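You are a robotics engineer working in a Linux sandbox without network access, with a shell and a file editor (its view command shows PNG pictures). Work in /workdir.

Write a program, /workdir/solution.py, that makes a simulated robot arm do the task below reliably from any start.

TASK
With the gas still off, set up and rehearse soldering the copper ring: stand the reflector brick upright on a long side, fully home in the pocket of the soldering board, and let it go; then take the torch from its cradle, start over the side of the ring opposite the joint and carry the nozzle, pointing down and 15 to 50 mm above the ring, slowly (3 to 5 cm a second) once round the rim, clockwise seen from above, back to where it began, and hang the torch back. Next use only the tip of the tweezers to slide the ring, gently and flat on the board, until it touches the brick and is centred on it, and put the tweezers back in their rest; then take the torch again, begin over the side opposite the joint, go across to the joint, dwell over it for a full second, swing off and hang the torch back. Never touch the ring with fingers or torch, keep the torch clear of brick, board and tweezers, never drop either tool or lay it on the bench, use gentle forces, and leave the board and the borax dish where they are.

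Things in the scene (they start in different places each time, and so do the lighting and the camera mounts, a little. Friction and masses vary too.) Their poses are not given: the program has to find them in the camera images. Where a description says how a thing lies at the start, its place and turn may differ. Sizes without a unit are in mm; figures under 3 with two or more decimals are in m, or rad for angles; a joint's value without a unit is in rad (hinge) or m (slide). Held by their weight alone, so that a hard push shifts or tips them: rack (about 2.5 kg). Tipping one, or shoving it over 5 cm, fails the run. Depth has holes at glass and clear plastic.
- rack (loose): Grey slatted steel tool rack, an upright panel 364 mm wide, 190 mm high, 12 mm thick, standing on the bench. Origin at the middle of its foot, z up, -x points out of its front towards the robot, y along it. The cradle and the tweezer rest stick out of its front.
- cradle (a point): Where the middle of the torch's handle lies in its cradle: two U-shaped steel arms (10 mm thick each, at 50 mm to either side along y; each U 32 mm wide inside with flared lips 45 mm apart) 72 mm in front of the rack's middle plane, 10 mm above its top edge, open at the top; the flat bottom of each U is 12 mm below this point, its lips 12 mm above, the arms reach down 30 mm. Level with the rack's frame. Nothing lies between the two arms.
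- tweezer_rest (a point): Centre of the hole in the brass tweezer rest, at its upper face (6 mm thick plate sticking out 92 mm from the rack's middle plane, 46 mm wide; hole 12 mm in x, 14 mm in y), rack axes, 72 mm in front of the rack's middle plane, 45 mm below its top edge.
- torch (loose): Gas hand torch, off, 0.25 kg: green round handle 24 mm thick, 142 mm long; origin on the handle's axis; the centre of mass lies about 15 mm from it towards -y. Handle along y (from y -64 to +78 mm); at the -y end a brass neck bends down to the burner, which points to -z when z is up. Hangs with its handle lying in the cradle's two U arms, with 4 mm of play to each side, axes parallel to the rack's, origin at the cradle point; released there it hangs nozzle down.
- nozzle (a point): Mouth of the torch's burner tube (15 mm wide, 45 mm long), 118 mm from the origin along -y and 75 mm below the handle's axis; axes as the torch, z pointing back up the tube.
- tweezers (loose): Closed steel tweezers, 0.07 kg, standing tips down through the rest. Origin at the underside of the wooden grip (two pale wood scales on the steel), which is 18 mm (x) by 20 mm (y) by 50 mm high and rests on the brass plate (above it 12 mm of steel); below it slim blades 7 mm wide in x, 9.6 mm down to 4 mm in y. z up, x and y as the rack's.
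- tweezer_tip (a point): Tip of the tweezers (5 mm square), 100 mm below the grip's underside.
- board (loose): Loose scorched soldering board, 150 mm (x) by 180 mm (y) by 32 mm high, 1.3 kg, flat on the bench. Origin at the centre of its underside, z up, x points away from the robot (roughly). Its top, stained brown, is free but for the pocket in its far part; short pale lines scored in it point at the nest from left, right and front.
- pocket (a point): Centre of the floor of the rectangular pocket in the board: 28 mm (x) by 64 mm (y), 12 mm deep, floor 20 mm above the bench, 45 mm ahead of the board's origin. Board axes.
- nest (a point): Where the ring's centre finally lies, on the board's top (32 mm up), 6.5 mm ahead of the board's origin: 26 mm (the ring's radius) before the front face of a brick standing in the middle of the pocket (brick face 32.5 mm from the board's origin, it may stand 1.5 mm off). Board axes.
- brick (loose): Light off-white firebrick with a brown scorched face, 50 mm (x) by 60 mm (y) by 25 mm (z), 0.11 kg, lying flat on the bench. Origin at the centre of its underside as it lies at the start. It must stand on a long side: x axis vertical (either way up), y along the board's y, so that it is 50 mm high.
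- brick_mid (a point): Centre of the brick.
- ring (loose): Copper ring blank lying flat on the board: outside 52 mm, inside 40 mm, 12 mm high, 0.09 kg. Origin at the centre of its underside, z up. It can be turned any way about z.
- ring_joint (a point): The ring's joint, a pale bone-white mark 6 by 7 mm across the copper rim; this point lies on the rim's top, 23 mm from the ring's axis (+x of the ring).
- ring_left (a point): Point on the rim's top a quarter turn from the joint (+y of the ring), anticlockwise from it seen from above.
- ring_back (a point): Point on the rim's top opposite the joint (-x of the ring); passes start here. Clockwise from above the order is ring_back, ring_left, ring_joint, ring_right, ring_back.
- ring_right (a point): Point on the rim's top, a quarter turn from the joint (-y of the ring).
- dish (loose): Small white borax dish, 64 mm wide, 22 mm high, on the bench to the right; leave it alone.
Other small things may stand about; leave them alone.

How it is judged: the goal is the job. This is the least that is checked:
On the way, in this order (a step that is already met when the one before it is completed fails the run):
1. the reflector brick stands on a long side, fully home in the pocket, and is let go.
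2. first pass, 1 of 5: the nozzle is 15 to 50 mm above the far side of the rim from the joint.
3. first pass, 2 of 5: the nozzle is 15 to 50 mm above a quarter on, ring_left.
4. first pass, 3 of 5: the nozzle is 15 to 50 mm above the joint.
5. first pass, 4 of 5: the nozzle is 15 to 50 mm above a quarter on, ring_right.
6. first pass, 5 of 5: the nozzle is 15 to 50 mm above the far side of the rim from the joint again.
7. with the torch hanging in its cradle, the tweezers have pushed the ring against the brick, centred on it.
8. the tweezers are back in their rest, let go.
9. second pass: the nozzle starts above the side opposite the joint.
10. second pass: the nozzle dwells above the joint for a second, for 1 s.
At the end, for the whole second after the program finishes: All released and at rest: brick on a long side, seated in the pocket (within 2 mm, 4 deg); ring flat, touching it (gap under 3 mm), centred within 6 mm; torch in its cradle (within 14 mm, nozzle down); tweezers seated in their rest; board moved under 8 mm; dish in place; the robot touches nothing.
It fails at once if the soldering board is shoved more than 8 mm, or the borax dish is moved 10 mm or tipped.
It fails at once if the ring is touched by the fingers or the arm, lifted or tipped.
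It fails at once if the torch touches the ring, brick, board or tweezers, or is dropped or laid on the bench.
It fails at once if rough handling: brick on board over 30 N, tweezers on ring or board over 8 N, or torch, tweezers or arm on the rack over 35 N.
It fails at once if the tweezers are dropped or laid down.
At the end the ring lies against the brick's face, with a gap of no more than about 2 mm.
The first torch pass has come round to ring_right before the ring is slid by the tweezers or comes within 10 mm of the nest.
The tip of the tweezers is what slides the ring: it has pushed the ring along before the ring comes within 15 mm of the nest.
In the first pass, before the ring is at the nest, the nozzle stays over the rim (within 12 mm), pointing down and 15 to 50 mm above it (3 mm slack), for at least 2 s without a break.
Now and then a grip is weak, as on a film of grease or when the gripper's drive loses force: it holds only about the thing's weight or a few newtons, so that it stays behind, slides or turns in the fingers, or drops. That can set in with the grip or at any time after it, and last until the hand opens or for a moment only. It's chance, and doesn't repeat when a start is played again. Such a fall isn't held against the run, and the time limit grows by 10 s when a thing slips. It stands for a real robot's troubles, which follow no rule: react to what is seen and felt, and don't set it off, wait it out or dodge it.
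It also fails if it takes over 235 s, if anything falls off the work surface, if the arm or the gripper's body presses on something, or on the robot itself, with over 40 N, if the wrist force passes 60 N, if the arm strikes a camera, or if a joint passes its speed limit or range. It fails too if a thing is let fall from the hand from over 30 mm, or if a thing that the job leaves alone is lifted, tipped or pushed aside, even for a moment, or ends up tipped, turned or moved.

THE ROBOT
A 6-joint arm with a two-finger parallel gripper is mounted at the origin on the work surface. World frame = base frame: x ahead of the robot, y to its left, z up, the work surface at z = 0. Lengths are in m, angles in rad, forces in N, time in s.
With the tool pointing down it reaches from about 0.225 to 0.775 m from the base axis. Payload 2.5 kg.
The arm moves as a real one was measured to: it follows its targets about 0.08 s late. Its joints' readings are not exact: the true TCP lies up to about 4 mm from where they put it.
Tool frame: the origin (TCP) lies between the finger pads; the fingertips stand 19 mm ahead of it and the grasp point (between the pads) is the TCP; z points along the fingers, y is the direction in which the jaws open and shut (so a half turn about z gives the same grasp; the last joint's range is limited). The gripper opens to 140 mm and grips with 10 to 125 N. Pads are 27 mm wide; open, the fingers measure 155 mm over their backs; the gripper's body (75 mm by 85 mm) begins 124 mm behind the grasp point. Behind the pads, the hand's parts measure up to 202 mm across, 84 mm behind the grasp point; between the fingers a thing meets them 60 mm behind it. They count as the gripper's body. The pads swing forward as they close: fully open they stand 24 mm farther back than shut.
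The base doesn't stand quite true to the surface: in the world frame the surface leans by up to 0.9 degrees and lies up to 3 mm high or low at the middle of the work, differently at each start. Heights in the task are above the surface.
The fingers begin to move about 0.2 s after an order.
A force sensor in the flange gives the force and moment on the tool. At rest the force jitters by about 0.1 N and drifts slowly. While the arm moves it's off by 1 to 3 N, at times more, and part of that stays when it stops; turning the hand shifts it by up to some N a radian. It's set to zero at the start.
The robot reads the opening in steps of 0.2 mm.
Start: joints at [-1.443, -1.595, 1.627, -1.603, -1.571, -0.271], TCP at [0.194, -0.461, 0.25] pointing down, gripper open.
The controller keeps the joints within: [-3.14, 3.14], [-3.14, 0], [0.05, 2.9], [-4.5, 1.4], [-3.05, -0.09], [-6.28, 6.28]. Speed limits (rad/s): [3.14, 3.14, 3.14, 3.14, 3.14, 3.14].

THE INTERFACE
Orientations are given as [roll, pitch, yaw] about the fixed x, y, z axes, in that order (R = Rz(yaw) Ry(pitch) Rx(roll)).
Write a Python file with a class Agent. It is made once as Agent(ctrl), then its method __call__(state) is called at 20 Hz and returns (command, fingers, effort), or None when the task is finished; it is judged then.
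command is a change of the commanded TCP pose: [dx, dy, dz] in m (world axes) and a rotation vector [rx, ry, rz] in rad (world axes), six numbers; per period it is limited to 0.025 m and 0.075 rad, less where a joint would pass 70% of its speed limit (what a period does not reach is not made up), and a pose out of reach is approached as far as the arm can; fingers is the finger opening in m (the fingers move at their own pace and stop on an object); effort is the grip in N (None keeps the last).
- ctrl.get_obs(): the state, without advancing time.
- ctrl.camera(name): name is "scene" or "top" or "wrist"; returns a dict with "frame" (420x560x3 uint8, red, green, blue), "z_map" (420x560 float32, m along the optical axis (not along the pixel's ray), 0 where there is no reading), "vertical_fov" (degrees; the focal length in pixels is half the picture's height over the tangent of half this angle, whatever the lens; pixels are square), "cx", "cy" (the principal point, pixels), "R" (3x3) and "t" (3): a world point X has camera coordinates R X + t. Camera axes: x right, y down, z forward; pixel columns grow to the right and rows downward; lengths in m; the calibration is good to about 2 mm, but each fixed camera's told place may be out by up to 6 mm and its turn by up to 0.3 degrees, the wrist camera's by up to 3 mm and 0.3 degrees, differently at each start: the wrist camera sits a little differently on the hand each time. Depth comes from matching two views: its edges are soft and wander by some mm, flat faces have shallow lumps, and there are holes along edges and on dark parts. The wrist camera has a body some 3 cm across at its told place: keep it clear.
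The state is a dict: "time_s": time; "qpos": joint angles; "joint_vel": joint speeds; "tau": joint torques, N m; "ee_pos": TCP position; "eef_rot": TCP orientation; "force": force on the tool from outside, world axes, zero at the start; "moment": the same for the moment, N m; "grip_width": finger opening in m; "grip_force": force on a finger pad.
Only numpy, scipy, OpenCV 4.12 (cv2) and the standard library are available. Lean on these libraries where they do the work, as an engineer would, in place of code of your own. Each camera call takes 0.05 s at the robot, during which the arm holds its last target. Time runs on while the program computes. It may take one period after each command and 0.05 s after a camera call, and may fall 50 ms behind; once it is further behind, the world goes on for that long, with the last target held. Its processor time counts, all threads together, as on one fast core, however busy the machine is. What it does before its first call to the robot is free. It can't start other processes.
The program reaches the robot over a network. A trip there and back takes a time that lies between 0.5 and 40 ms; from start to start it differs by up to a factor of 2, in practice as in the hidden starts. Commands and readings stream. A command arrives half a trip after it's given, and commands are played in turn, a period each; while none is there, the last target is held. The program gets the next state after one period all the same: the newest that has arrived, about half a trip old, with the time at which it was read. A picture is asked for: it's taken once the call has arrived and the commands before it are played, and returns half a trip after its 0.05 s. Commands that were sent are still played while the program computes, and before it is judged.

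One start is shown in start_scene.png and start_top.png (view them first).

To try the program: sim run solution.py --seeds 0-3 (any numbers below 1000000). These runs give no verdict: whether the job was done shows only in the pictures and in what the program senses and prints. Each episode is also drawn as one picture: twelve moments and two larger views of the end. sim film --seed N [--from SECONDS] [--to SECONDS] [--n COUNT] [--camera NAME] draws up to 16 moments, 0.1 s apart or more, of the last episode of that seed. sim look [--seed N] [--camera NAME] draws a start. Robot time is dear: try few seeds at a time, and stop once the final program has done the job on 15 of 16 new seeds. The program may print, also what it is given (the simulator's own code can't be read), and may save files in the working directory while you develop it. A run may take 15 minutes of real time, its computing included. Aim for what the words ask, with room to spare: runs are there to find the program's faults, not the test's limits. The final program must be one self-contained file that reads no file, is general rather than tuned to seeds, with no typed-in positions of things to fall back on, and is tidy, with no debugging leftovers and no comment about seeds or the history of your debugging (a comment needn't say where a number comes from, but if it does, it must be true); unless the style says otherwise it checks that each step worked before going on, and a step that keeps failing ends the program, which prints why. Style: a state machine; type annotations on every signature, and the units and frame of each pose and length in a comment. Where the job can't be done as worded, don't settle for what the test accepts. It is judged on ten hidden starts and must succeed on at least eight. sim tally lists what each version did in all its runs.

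View /workdir/start_scene.png

View /workdir/start_top.png

```bash
cd /workdir; ls -la; sim --help; sim run --help; sim film --help; sim look --help; nproc; python3 -V
```

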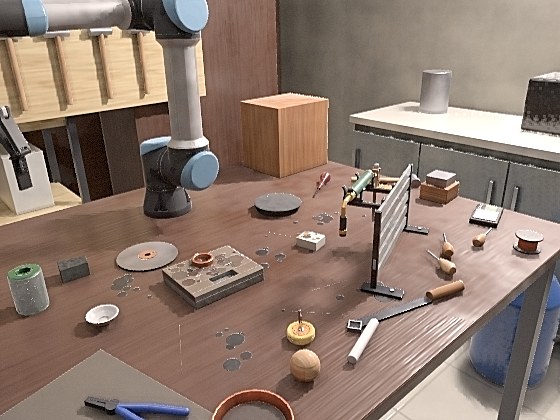

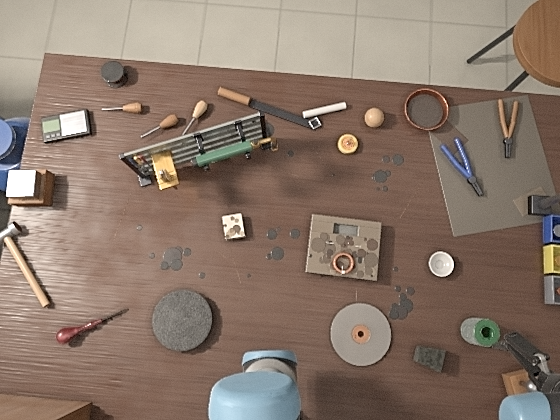

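```text
total 764
drwxr-xr-x  3 agent agent   4096 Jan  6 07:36 .
drwxr-xr-x 23 root  root    4096 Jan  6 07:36 ..
drwxr-xr-x  2 agent agent   4096 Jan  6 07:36 pics
-rw-r--r--  1 agent agent 394825 Jan  1  1970 start_scene.png
-rw-r--r--  1 agent agent 371956 Jan  1  1970 start_top.png
usage: sim [-h] {run,look,film,tally} ...

positional arguments:
  {run,look,film,tally}

options:
  -h, --help            show this help message and exit
usage: sim run [-h] [--seeds SEEDS] [--film] program

positional arguments:
  program

options:
  -h, --help     show this help message and exit
  --seeds SEEDS
  --film
usage: sim film [-h] [--seed SEED] [--from START] [--to STOP] [--n N]
                [--camera CAMERA]

options:
  -h, --help       show this help message and exit
  --seed SEED
  --from START
  --to STOP
  --n N
  --camera CAMERA
usage: sim look [-h] [--seed SEED] [--camera CAMERA]

options:
  -h, --help       show this help message and exit
  --seed SEED
  --camera CAMERA
4
Python 3.13.15
```

```bash
cd /workdir; for s in 1 2 3 4 5 6; do sim look --seed $s --camera top; done; sim look --seed 1 --camera wrist; sim look --seed 1; ls pics; python3 -c "import numpy,scipy,cv2;print(numpy.__version__,scipy.__version__,cv2.__version__)"; python3 -c "import matplotlib"; sim tally
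```

```text
picture: /workdir/pics/look_1.png
picture: /workdir/pics/look_2.png
picture: /workdir/pics/look_3.png
picture: /workdir/pics/look_4.png
picture: /workdir/pics/look_5.png
picture: /workdir/pics/look_6.png
picture: /workdir/pics/look_7.png
picture: /workdir/pics/look_8.png
look_1.png
look_2.png
look_3.png
look_4.png
look_5.png
look_6.png
look_7.png
look_8.png
2.3.5 1.16.1 4.12.0
no runs yet
Traceback (most recent call last):
  File "<string>", line 1, in <module>
    import matplotlib
ModuleNotFoundError: No module named 'matplotlib'
```

```bash
cd /workdir; python3 -c "
import cv2,numpy as np
im=[cv2.imread(f'pics/look_{i}.png') for i in range(1,9)]
print([i.shape for i in im])
cv2.imwrite('m.png',np.vstack([np.hstack(im[0:3]),np.hstack(im[3:6]),np.hstack(im[6:8]+[im[0]*0])]))"
```

View /workdir/m.png

```text
[(420, 560, 3), (420, 560, 3), (420, 560, 3), (420, 560, 3), (420, 560, 3), (420, 560, 3), (420, 560, 3), (420, 560, 3)]
```

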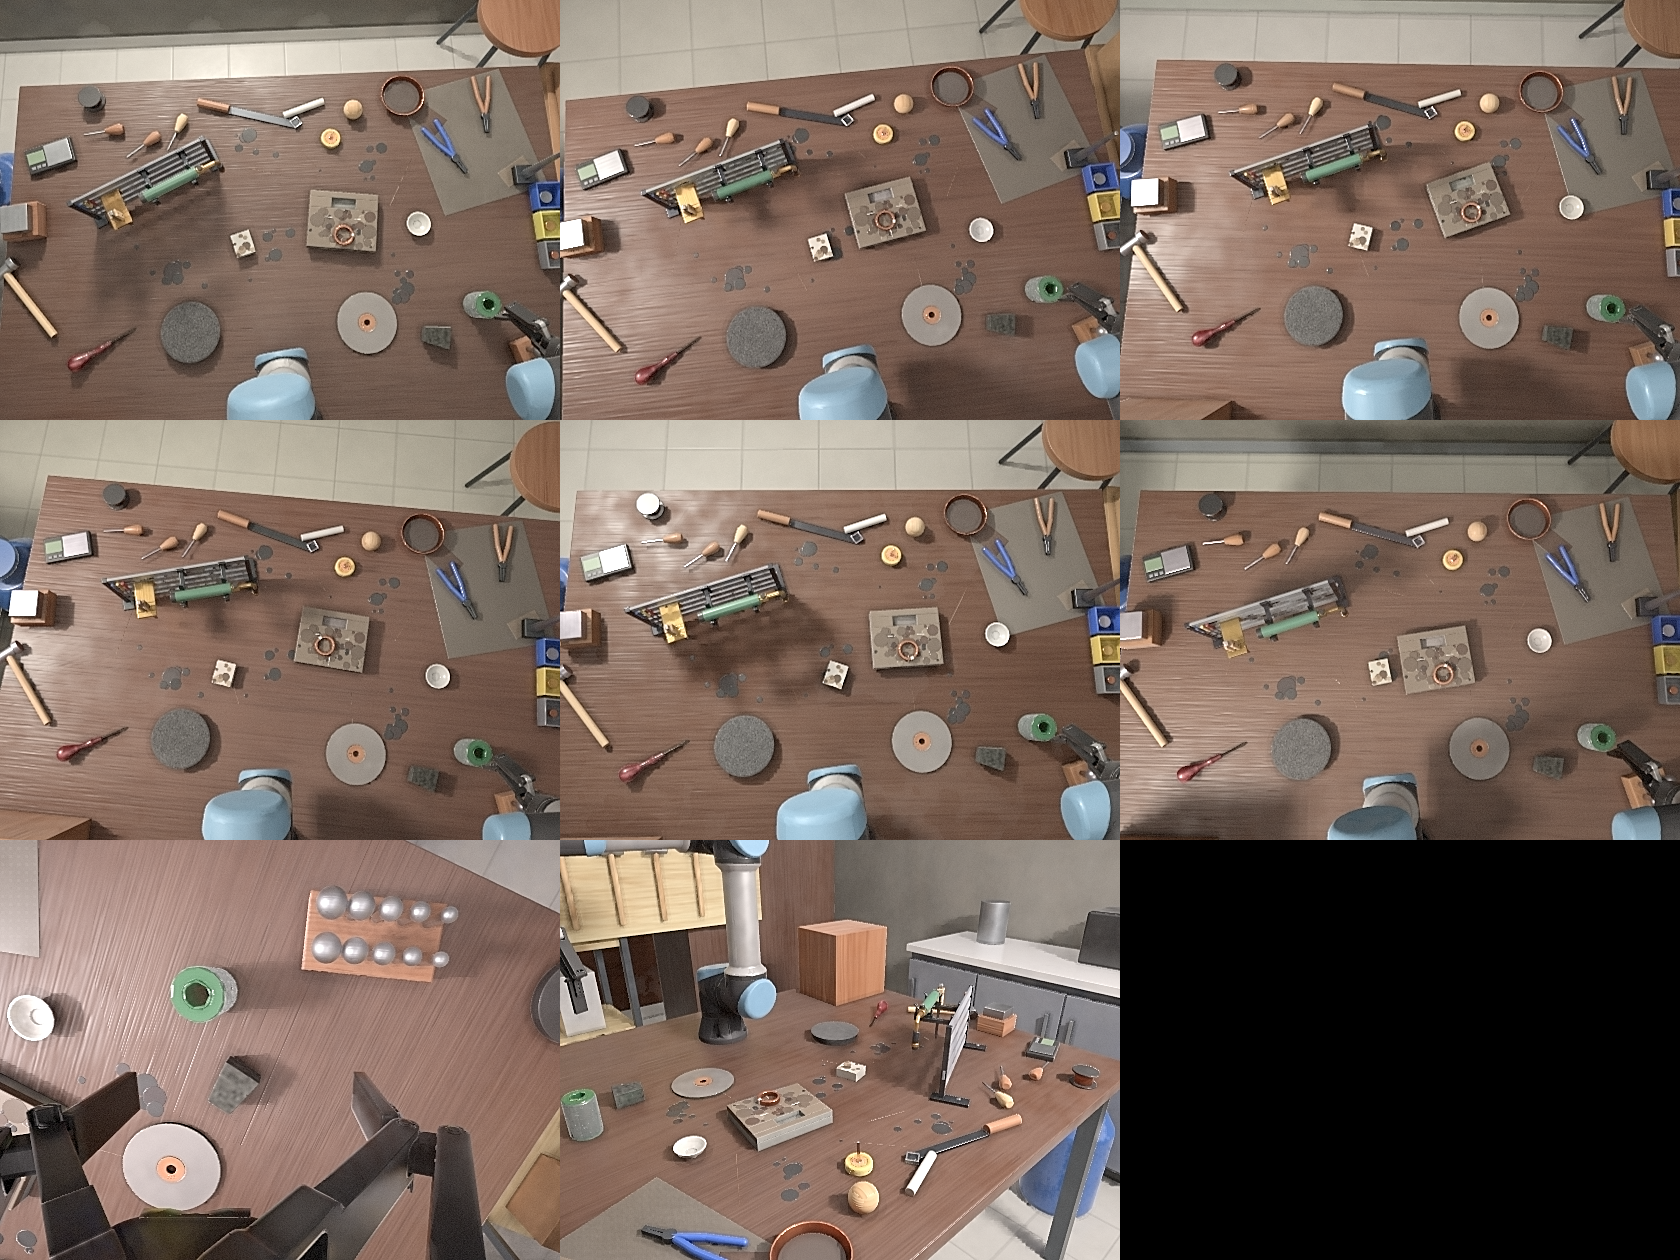

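```bash
cd /workdir; mkdir -p data; cat > dump.py <<'E'
import pickle,numpy as np,glob,time
class Agent:
    def __init__(s,ctrl): s.c=ctrl
    def __call__(s,st):
        d={n:s.c.camera(n) for n in ('top','scene','wrist')}
        d['st']=st
        k=len(glob.glob('/workdir/data/start_*.pkl'))
        fn='/workdir/data/start_%d.pkl'%int(abs(d['top']['t'][0])*1e6)
        pickle.dump(d,open(fn,'wb'))
        print(fn);print(st)
        for n in ('top','scene','wrist'):
            c=d[n];print(n,c['vertical_fov'],c['cx'],c['cy'],-c['R'].T@c['t'],c['R'])
        return None
E
sim run dump.py --seeds 0-5; ls data pics
```

```text
seed 0: ran (1.46 s)
  peaks (forces smoothed over 0.04 s; joint_speed as a share of its limit): {'wrist_N': 0.04, 'joint_speed': 0.0}
  printed:
    /workdir/data/start_4363.pkl
    {'time_s': 0.0, 'qpos': array([-1.4433  , -1.5945  ,  1.6272  , -1.6035  , -1.5708  , -0.271308]), 'joint_vel': array([ 1.31497022e-03, -4.42129864e-04, -2.48330234e-03, -7.24261025e-04,
           -1.90605390e-03, -5.38651832e-06]), 'tau': array([-1.05948890e-01, -2.22223172e+01, -2.37255567e+01, -2.71571635e+00,
            1.51335668e-03,  2.11922377e-02]), 'ee_pos': array([ 0.19416227, -0.46077046,  0.25019886]), 'eef_rot': array([ 3.14158813e+00, -2.55445470e-06, -1.17199200e+00]), 'force': array([0., 0., 0.]), 'moment': array([-4.76335004e-05, -6.70218568e-04,  4.05422182e-04]), 'grip_force': 0.0, 'grip_width': 0.14007}
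    top 47.122646606243336 286.32515433266093 203.20427027238281 [ 0.31264602 -0.01706162  1.25749392] [[-0.02627559 -0.99959959 -0.01049975]
     [-0.97953143  0.0278421  -0.19935643]
     [ 0.19956894  0.00504662 -0.97987079]]
    scene 48.833531802772384 278.51865044889666 209.33114220208114 [ 1.23895219 -0.62106665  0.60328262] [[ 0.65738181  0.75350515  0.00889635]
     [ 0.34027567 -0.28629229 -0.89568365]
     [-0.67235529  0.59183334 -0.44460281]]
    wrist 66.12452092666709 283.7276802676127 204.43902650493732 [ 0.20304625 -0.54103488  0.45503816] [[-9.21379819e-01 -3.88663314e-01 -2.39591521e-04]
     [-3.78489752e-01  8.97121530e-01  2.27856245e-01]
     [-8.83444205e-02  2.10032829e-01 -9.73694754e-01]]
seed 1: ran (1.46 s)
  peaks (forces smoothed over 0.04 s; joint_speed as a share of its limit): {'wrist_N': 0.02, 'joint_speed': 0.0}
  printed:
    /workdir/data/start_28087.pkl
    {'time_s': 0.0, 'qpos': array([-1.4433  , -1.5945  ,  1.6272  , -1.6035  , -1.5708  , -0.271296]), 'joint_vel': array([-4.33805172e-04,  4.02404633e-04, -1.99156227e-03, -6.79520352e-05,
            2.16023187e-03,  1.88372490e-03]), 'tau': array([  0.33170293, -22.61551353, -23.67887523,  -2.69306619,
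             0.08553392,   0.04941756]), 'ee_pos': array([ 0.19416227, -0.46077046,  0.25019886]), 'eef_rot': array([ 3.14158813e+00, -2.55450898e-06, -1.17200400e+00]), 'force': array([0., 0., 0.]), 'moment': array([0.00776821, 0.00517851, 0.00292715]), 'grip_force': 0.0, 'grip_width': 0.14007}
    top 47.122646606243336 286.32515433266093 203.20427027238281 [0.31068544 0.00506025 1.27866325] [[-4.09843841e-02 -9.99127326e-01 -8.05396881e-03]
     [-9.79831618e-01  4.17680788e-02 -1.95410922e-01]
     [ 1.95576791e-01 -1.17262994e-04 -9.80688383e-01]]
    scene 48.833531802772384 278.51865044889666 209.33114220208114 [ 1.24857374 -0.63695939  0.55914078] [[ 6.70879203e-01  7.41566560e-01 -3.63941756e-04]
     [ 3.03212203e-01 -2.74757320e-01 -9.12453163e-01]
     [-6.76744749e-01  6.12035499e-01 -4.09181003e-01]]
    wrist 66.12452092666709 283.7276802676127 204.43902650493732 [ 0.20304642 -0.54103484  0.45503963] [[-9.21379835e-01 -3.88663275e-01 -2.39549450e-04]
     [-3.78489726e-01  8.97121598e-01  2.27856019e-01]
     [-8.83443616e-02  2.10032608e-01 -9.73694807e-01]]
seed 2: ran (1.46 s)
  peaks (forces smoothed over 0.04 s; joint_speed as a share of its limit): {'wrist_N': 0.02, 'joint_speed': 0.0}
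  printed:
    /workdir/data/start_51361.pkl
    {'time_s': 0.0, 'qpos': array([-1.4433  , -1.5945  ,  1.6272  , -1.6035  , -1.5708  , -0.271296]), 'joint_vel': array([-0.00083551, -0.00095889,  0.00134936,  0.00071829,  0.00107802,
           -0.00163585]), 'tau': array([-2.04108254e-01, -2.22658569e+01, -2.37311285e+01, -2.71970474e+00,
            4.64115865e-04, -3.81382828e-02]), 'ee_pos': array([ 0.19416227, -0.46077046,  0.25019886]), 'eef_rot': array([ 3.14158813e+00, -2.55450898e-06, -1.17200400e+00]), 'force': array([0., 0., 0.]), 'moment': array([-0.00011925,  0.00112855,  0.00085103]), 'grip_force': 0.0, 'grip_width': 0.14007}
    top 47.122646606243336 286.32515433266093 203.20427027238281 [0.30286396 0.00763693 1.28017331] [[-0.10935103 -0.99396837 -0.00832066]
     [-0.97245845  0.10871051 -0.20617125]
     [ 0.20583224 -0.01445354 -0.97848055]]
    scene 48.833531802772384 278.51865044889666 209.33114220208114 [ 1.25654024 -0.61598212  0.58665176] [[ 0.65048278  0.75941803 -0.01250632]
     [ 0.32835358 -0.29602423 -0.89696911]
     [-0.68487669  0.57935646 -0.44191629]]
    wrist 66.12452092666709 283.7276802676127 204.43902650493732 [ 0.2030503  -0.54103166  0.45503916] [[-9.21379765e-01 -3.88663443e-01 -2.39542848e-04]
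     [-3.78489884e-01  8.97121521e-01  2.27856061e-01]
     [-8.83444219e-02  2.10032628e-01 -9.73694797e-01]]
seed 3: ran (1.46 s)
  peaks (forces smoothed over 0.04 s; joint_speed as a share of its limit): {'wrist_N': 0.03, 'joint_speed': 0.0}
  printed:
    /workdir/data/start_4679.pkl
    {'time_s': 0.0, 'qpos': array([-1.4433  , -1.5945  ,  1.6272  , -1.6035  , -1.570788, -0.271296]), 'joint_vel': array([-0.00104078,  0.00116042,  0.0001987 ,  0.00090236, -0.00045288,
           -0.00121833]), 'tau': array([-3.80974230e-01, -2.26694487e+01, -2.37226604e+01, -2.64565497e+00,
            3.77433120e-03, -7.59976843e-03]), 'ee_pos': array([ 0.19416613, -0.46076997,  0.25019886]), 'eef_rot': array([-3.14158562e+00, -5.77027209e-06, -1.17200400e+00]), 'force': array([0., 0., 0.]), 'moment': array([-0.00611548,  0.00095785,  0.00466199]), 'grip_force': 0.0, 'grip_width': 0.14007}
    top 47.122646606243336 286.32515433266093 203.20427027238281 [ 0.30022687 -0.00135705  1.27646446] [[ 0.02320077 -0.99967894 -0.01018567]
     [-0.98188363 -0.02086886 -0.18833223]
     [ 0.1880592   0.0143706  -0.98205256]]
    scene 48.833531802772384 278.51865044889666 209.33114220208114 [ 1.24845766 -0.62786193  0.59866609] [[ 0.65354942  0.75684959  0.00720133]
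     [ 0.34843855 -0.29240768 -0.89055506]
     [-0.67191051  0.58453097 -0.45481844]]
    wrist 66.12452092666709 283.7276802676127 204.43902650493732 [ 0.20304774 -0.54103375  0.45503932] [[-9.21379704e-01 -3.88663586e-01 -2.39640530e-04]
     [-3.78490030e-01  8.97121420e-01  2.27856218e-01]
     [-8.83444280e-02  2.10032796e-01 -9.73694761e-01]]
seed 4: ran (1.46 s)
  peaks (forces smoothed over 0.04 s; joint_speed as a share of its limit): {'wrist_N': 0.02, 'joint_speed': 0.0}
  printed:
    /workdir/data/start_40434.pkl
    {'time_s': 0.0, 'qpos': array([-1.4433  , -1.5945  ,  1.6272  , -1.6035  , -1.5708  , -0.271296]), 'joint_vel': array([ 4.08988748e-05,  7.09439847e-04, -5.45425321e-04, -9.02778465e-04,
           -1.39620425e-03,  3.56480596e-04]), 'tau': array([ 2.72338894e-01, -2.28018650e+01, -2.37147011e+01, -2.67674624e+00,
           -2.20113983e-02, -2.90185524e-02]), 'ee_pos': array([ 0.19416227, -0.46077046,  0.25019886]), 'eef_rot': array([ 3.14158813e+00, -2.55450898e-06, -1.17200400e+00]), 'force': array([0., 0., 0.]), 'moment': array([ 0.00108484, -0.00202901,  0.00949477]), 'grip_force': 0.0, 'grip_width': 0.14007}
    top 47.122646606243336 286.32515433266093 203.20427027238281 [ 0.30717206 -0.00569999  1.28437344] [[ 0.09015147 -0.99591287  0.00550122]
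     [-0.97563935 -0.08942285 -0.20032828]
     [ 0.20000145  0.01269268 -0.97971338]]
    scene 48.833531802772384 278.51865044889666 209.33114220208114 [ 1.26011639 -0.59863989  0.59084471] [[ 0.64693472  0.76231777 -0.01863001]
     [ 0.31044085 -0.28561089 -0.90667133]
     [-0.6964926   0.58077365 -0.42142618]]
    wrist 66.12452092666709 283.7276802676127 204.43902650493732 [ 0.20304504 -0.54103593  0.45503995] [[-9.21379824e-01 -3.88663301e-01 -2.39496409e-04]
     [-3.78489729e-01  8.97121564e-01  2.27856147e-01]
     [-8.83444651e-02  2.10032704e-01 -9.73694777e-01]]
seed 5: ran (1.46 s)
  peaks (forces smoothed over 0.04 s; joint_speed as a share of its limit): {'wrist_N': 0.03, 'joint_speed': 0.0}
  printed:
    /workdir/data/start_46.pkl
    {'time_s': 0.0, 'qpos': array([-1.4433  , -1.5945  ,  1.6272  , -1.6035  , -1.5708  , -0.271308]), 'joint_vel': array([ 8.12079500e-04,  2.42762255e-03, -1.19987243e-03, -2.69773350e-03,
            4.37345493e-04,  4.90227253e-05]), 'tau': array([ -0.19566855, -22.28055929, -23.8044186 ,  -2.6799623 ,
            -0.05624236,   0.02470744]), 'ee_pos': array([ 0.19416227, -0.46077046,  0.25019886]), 'eef_rot': array([ 3.14158813e+00, -2.55445470e-06, -1.17199200e+00]), 'force': array([0., 0., 0.]), 'moment': array([-0.00913768, -0.00321382, -0.00077957]), 'grip_force': 0.0, 'grip_width': 0.14007}
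    top 47.122646606243336 286.32515433266093 203.20427027238281 [ 3.05118764e-01 -4.72729118e-04  1.26626625e+00] [[-0.01599308 -0.99986592  0.00351705]
     [-0.98055035  0.01499576 -0.19569397]
     [ 0.19561499 -0.00657839 -0.98065871]]
    scene 48.833531802772384 278.51865044889666 209.33114220208114 [ 1.24528245 -0.63577966  0.58260336] [[ 0.66112163  0.74977004  0.02762393]
     [ 0.33562203 -0.26260979 -0.90465129]
     [-0.67102612  0.60735573 -0.42525635]]
    wrist 66.12452092666709 283.7276802676127 204.43902650493732 [ 0.20305036 -0.54103158  0.45503829] [[-9.21379842e-01 -3.88663261e-01 -2.39467334e-04]
     [-3.78489688e-01  8.97121597e-01  2.27856086e-01]
     [-8.83444580e-02  2.10032640e-01 -9.73694791e-01]]
6 run
data:
start_28087.pkl
start_40434.pkl
start_4363.pkl
start_46.pkl
start_4679.pkl
start_51361.pkl

pics:
look_1.png
look_2.png
look_3.png
look_4.png
look_5.png
look_6.png
look_7.png
look_8.png
```

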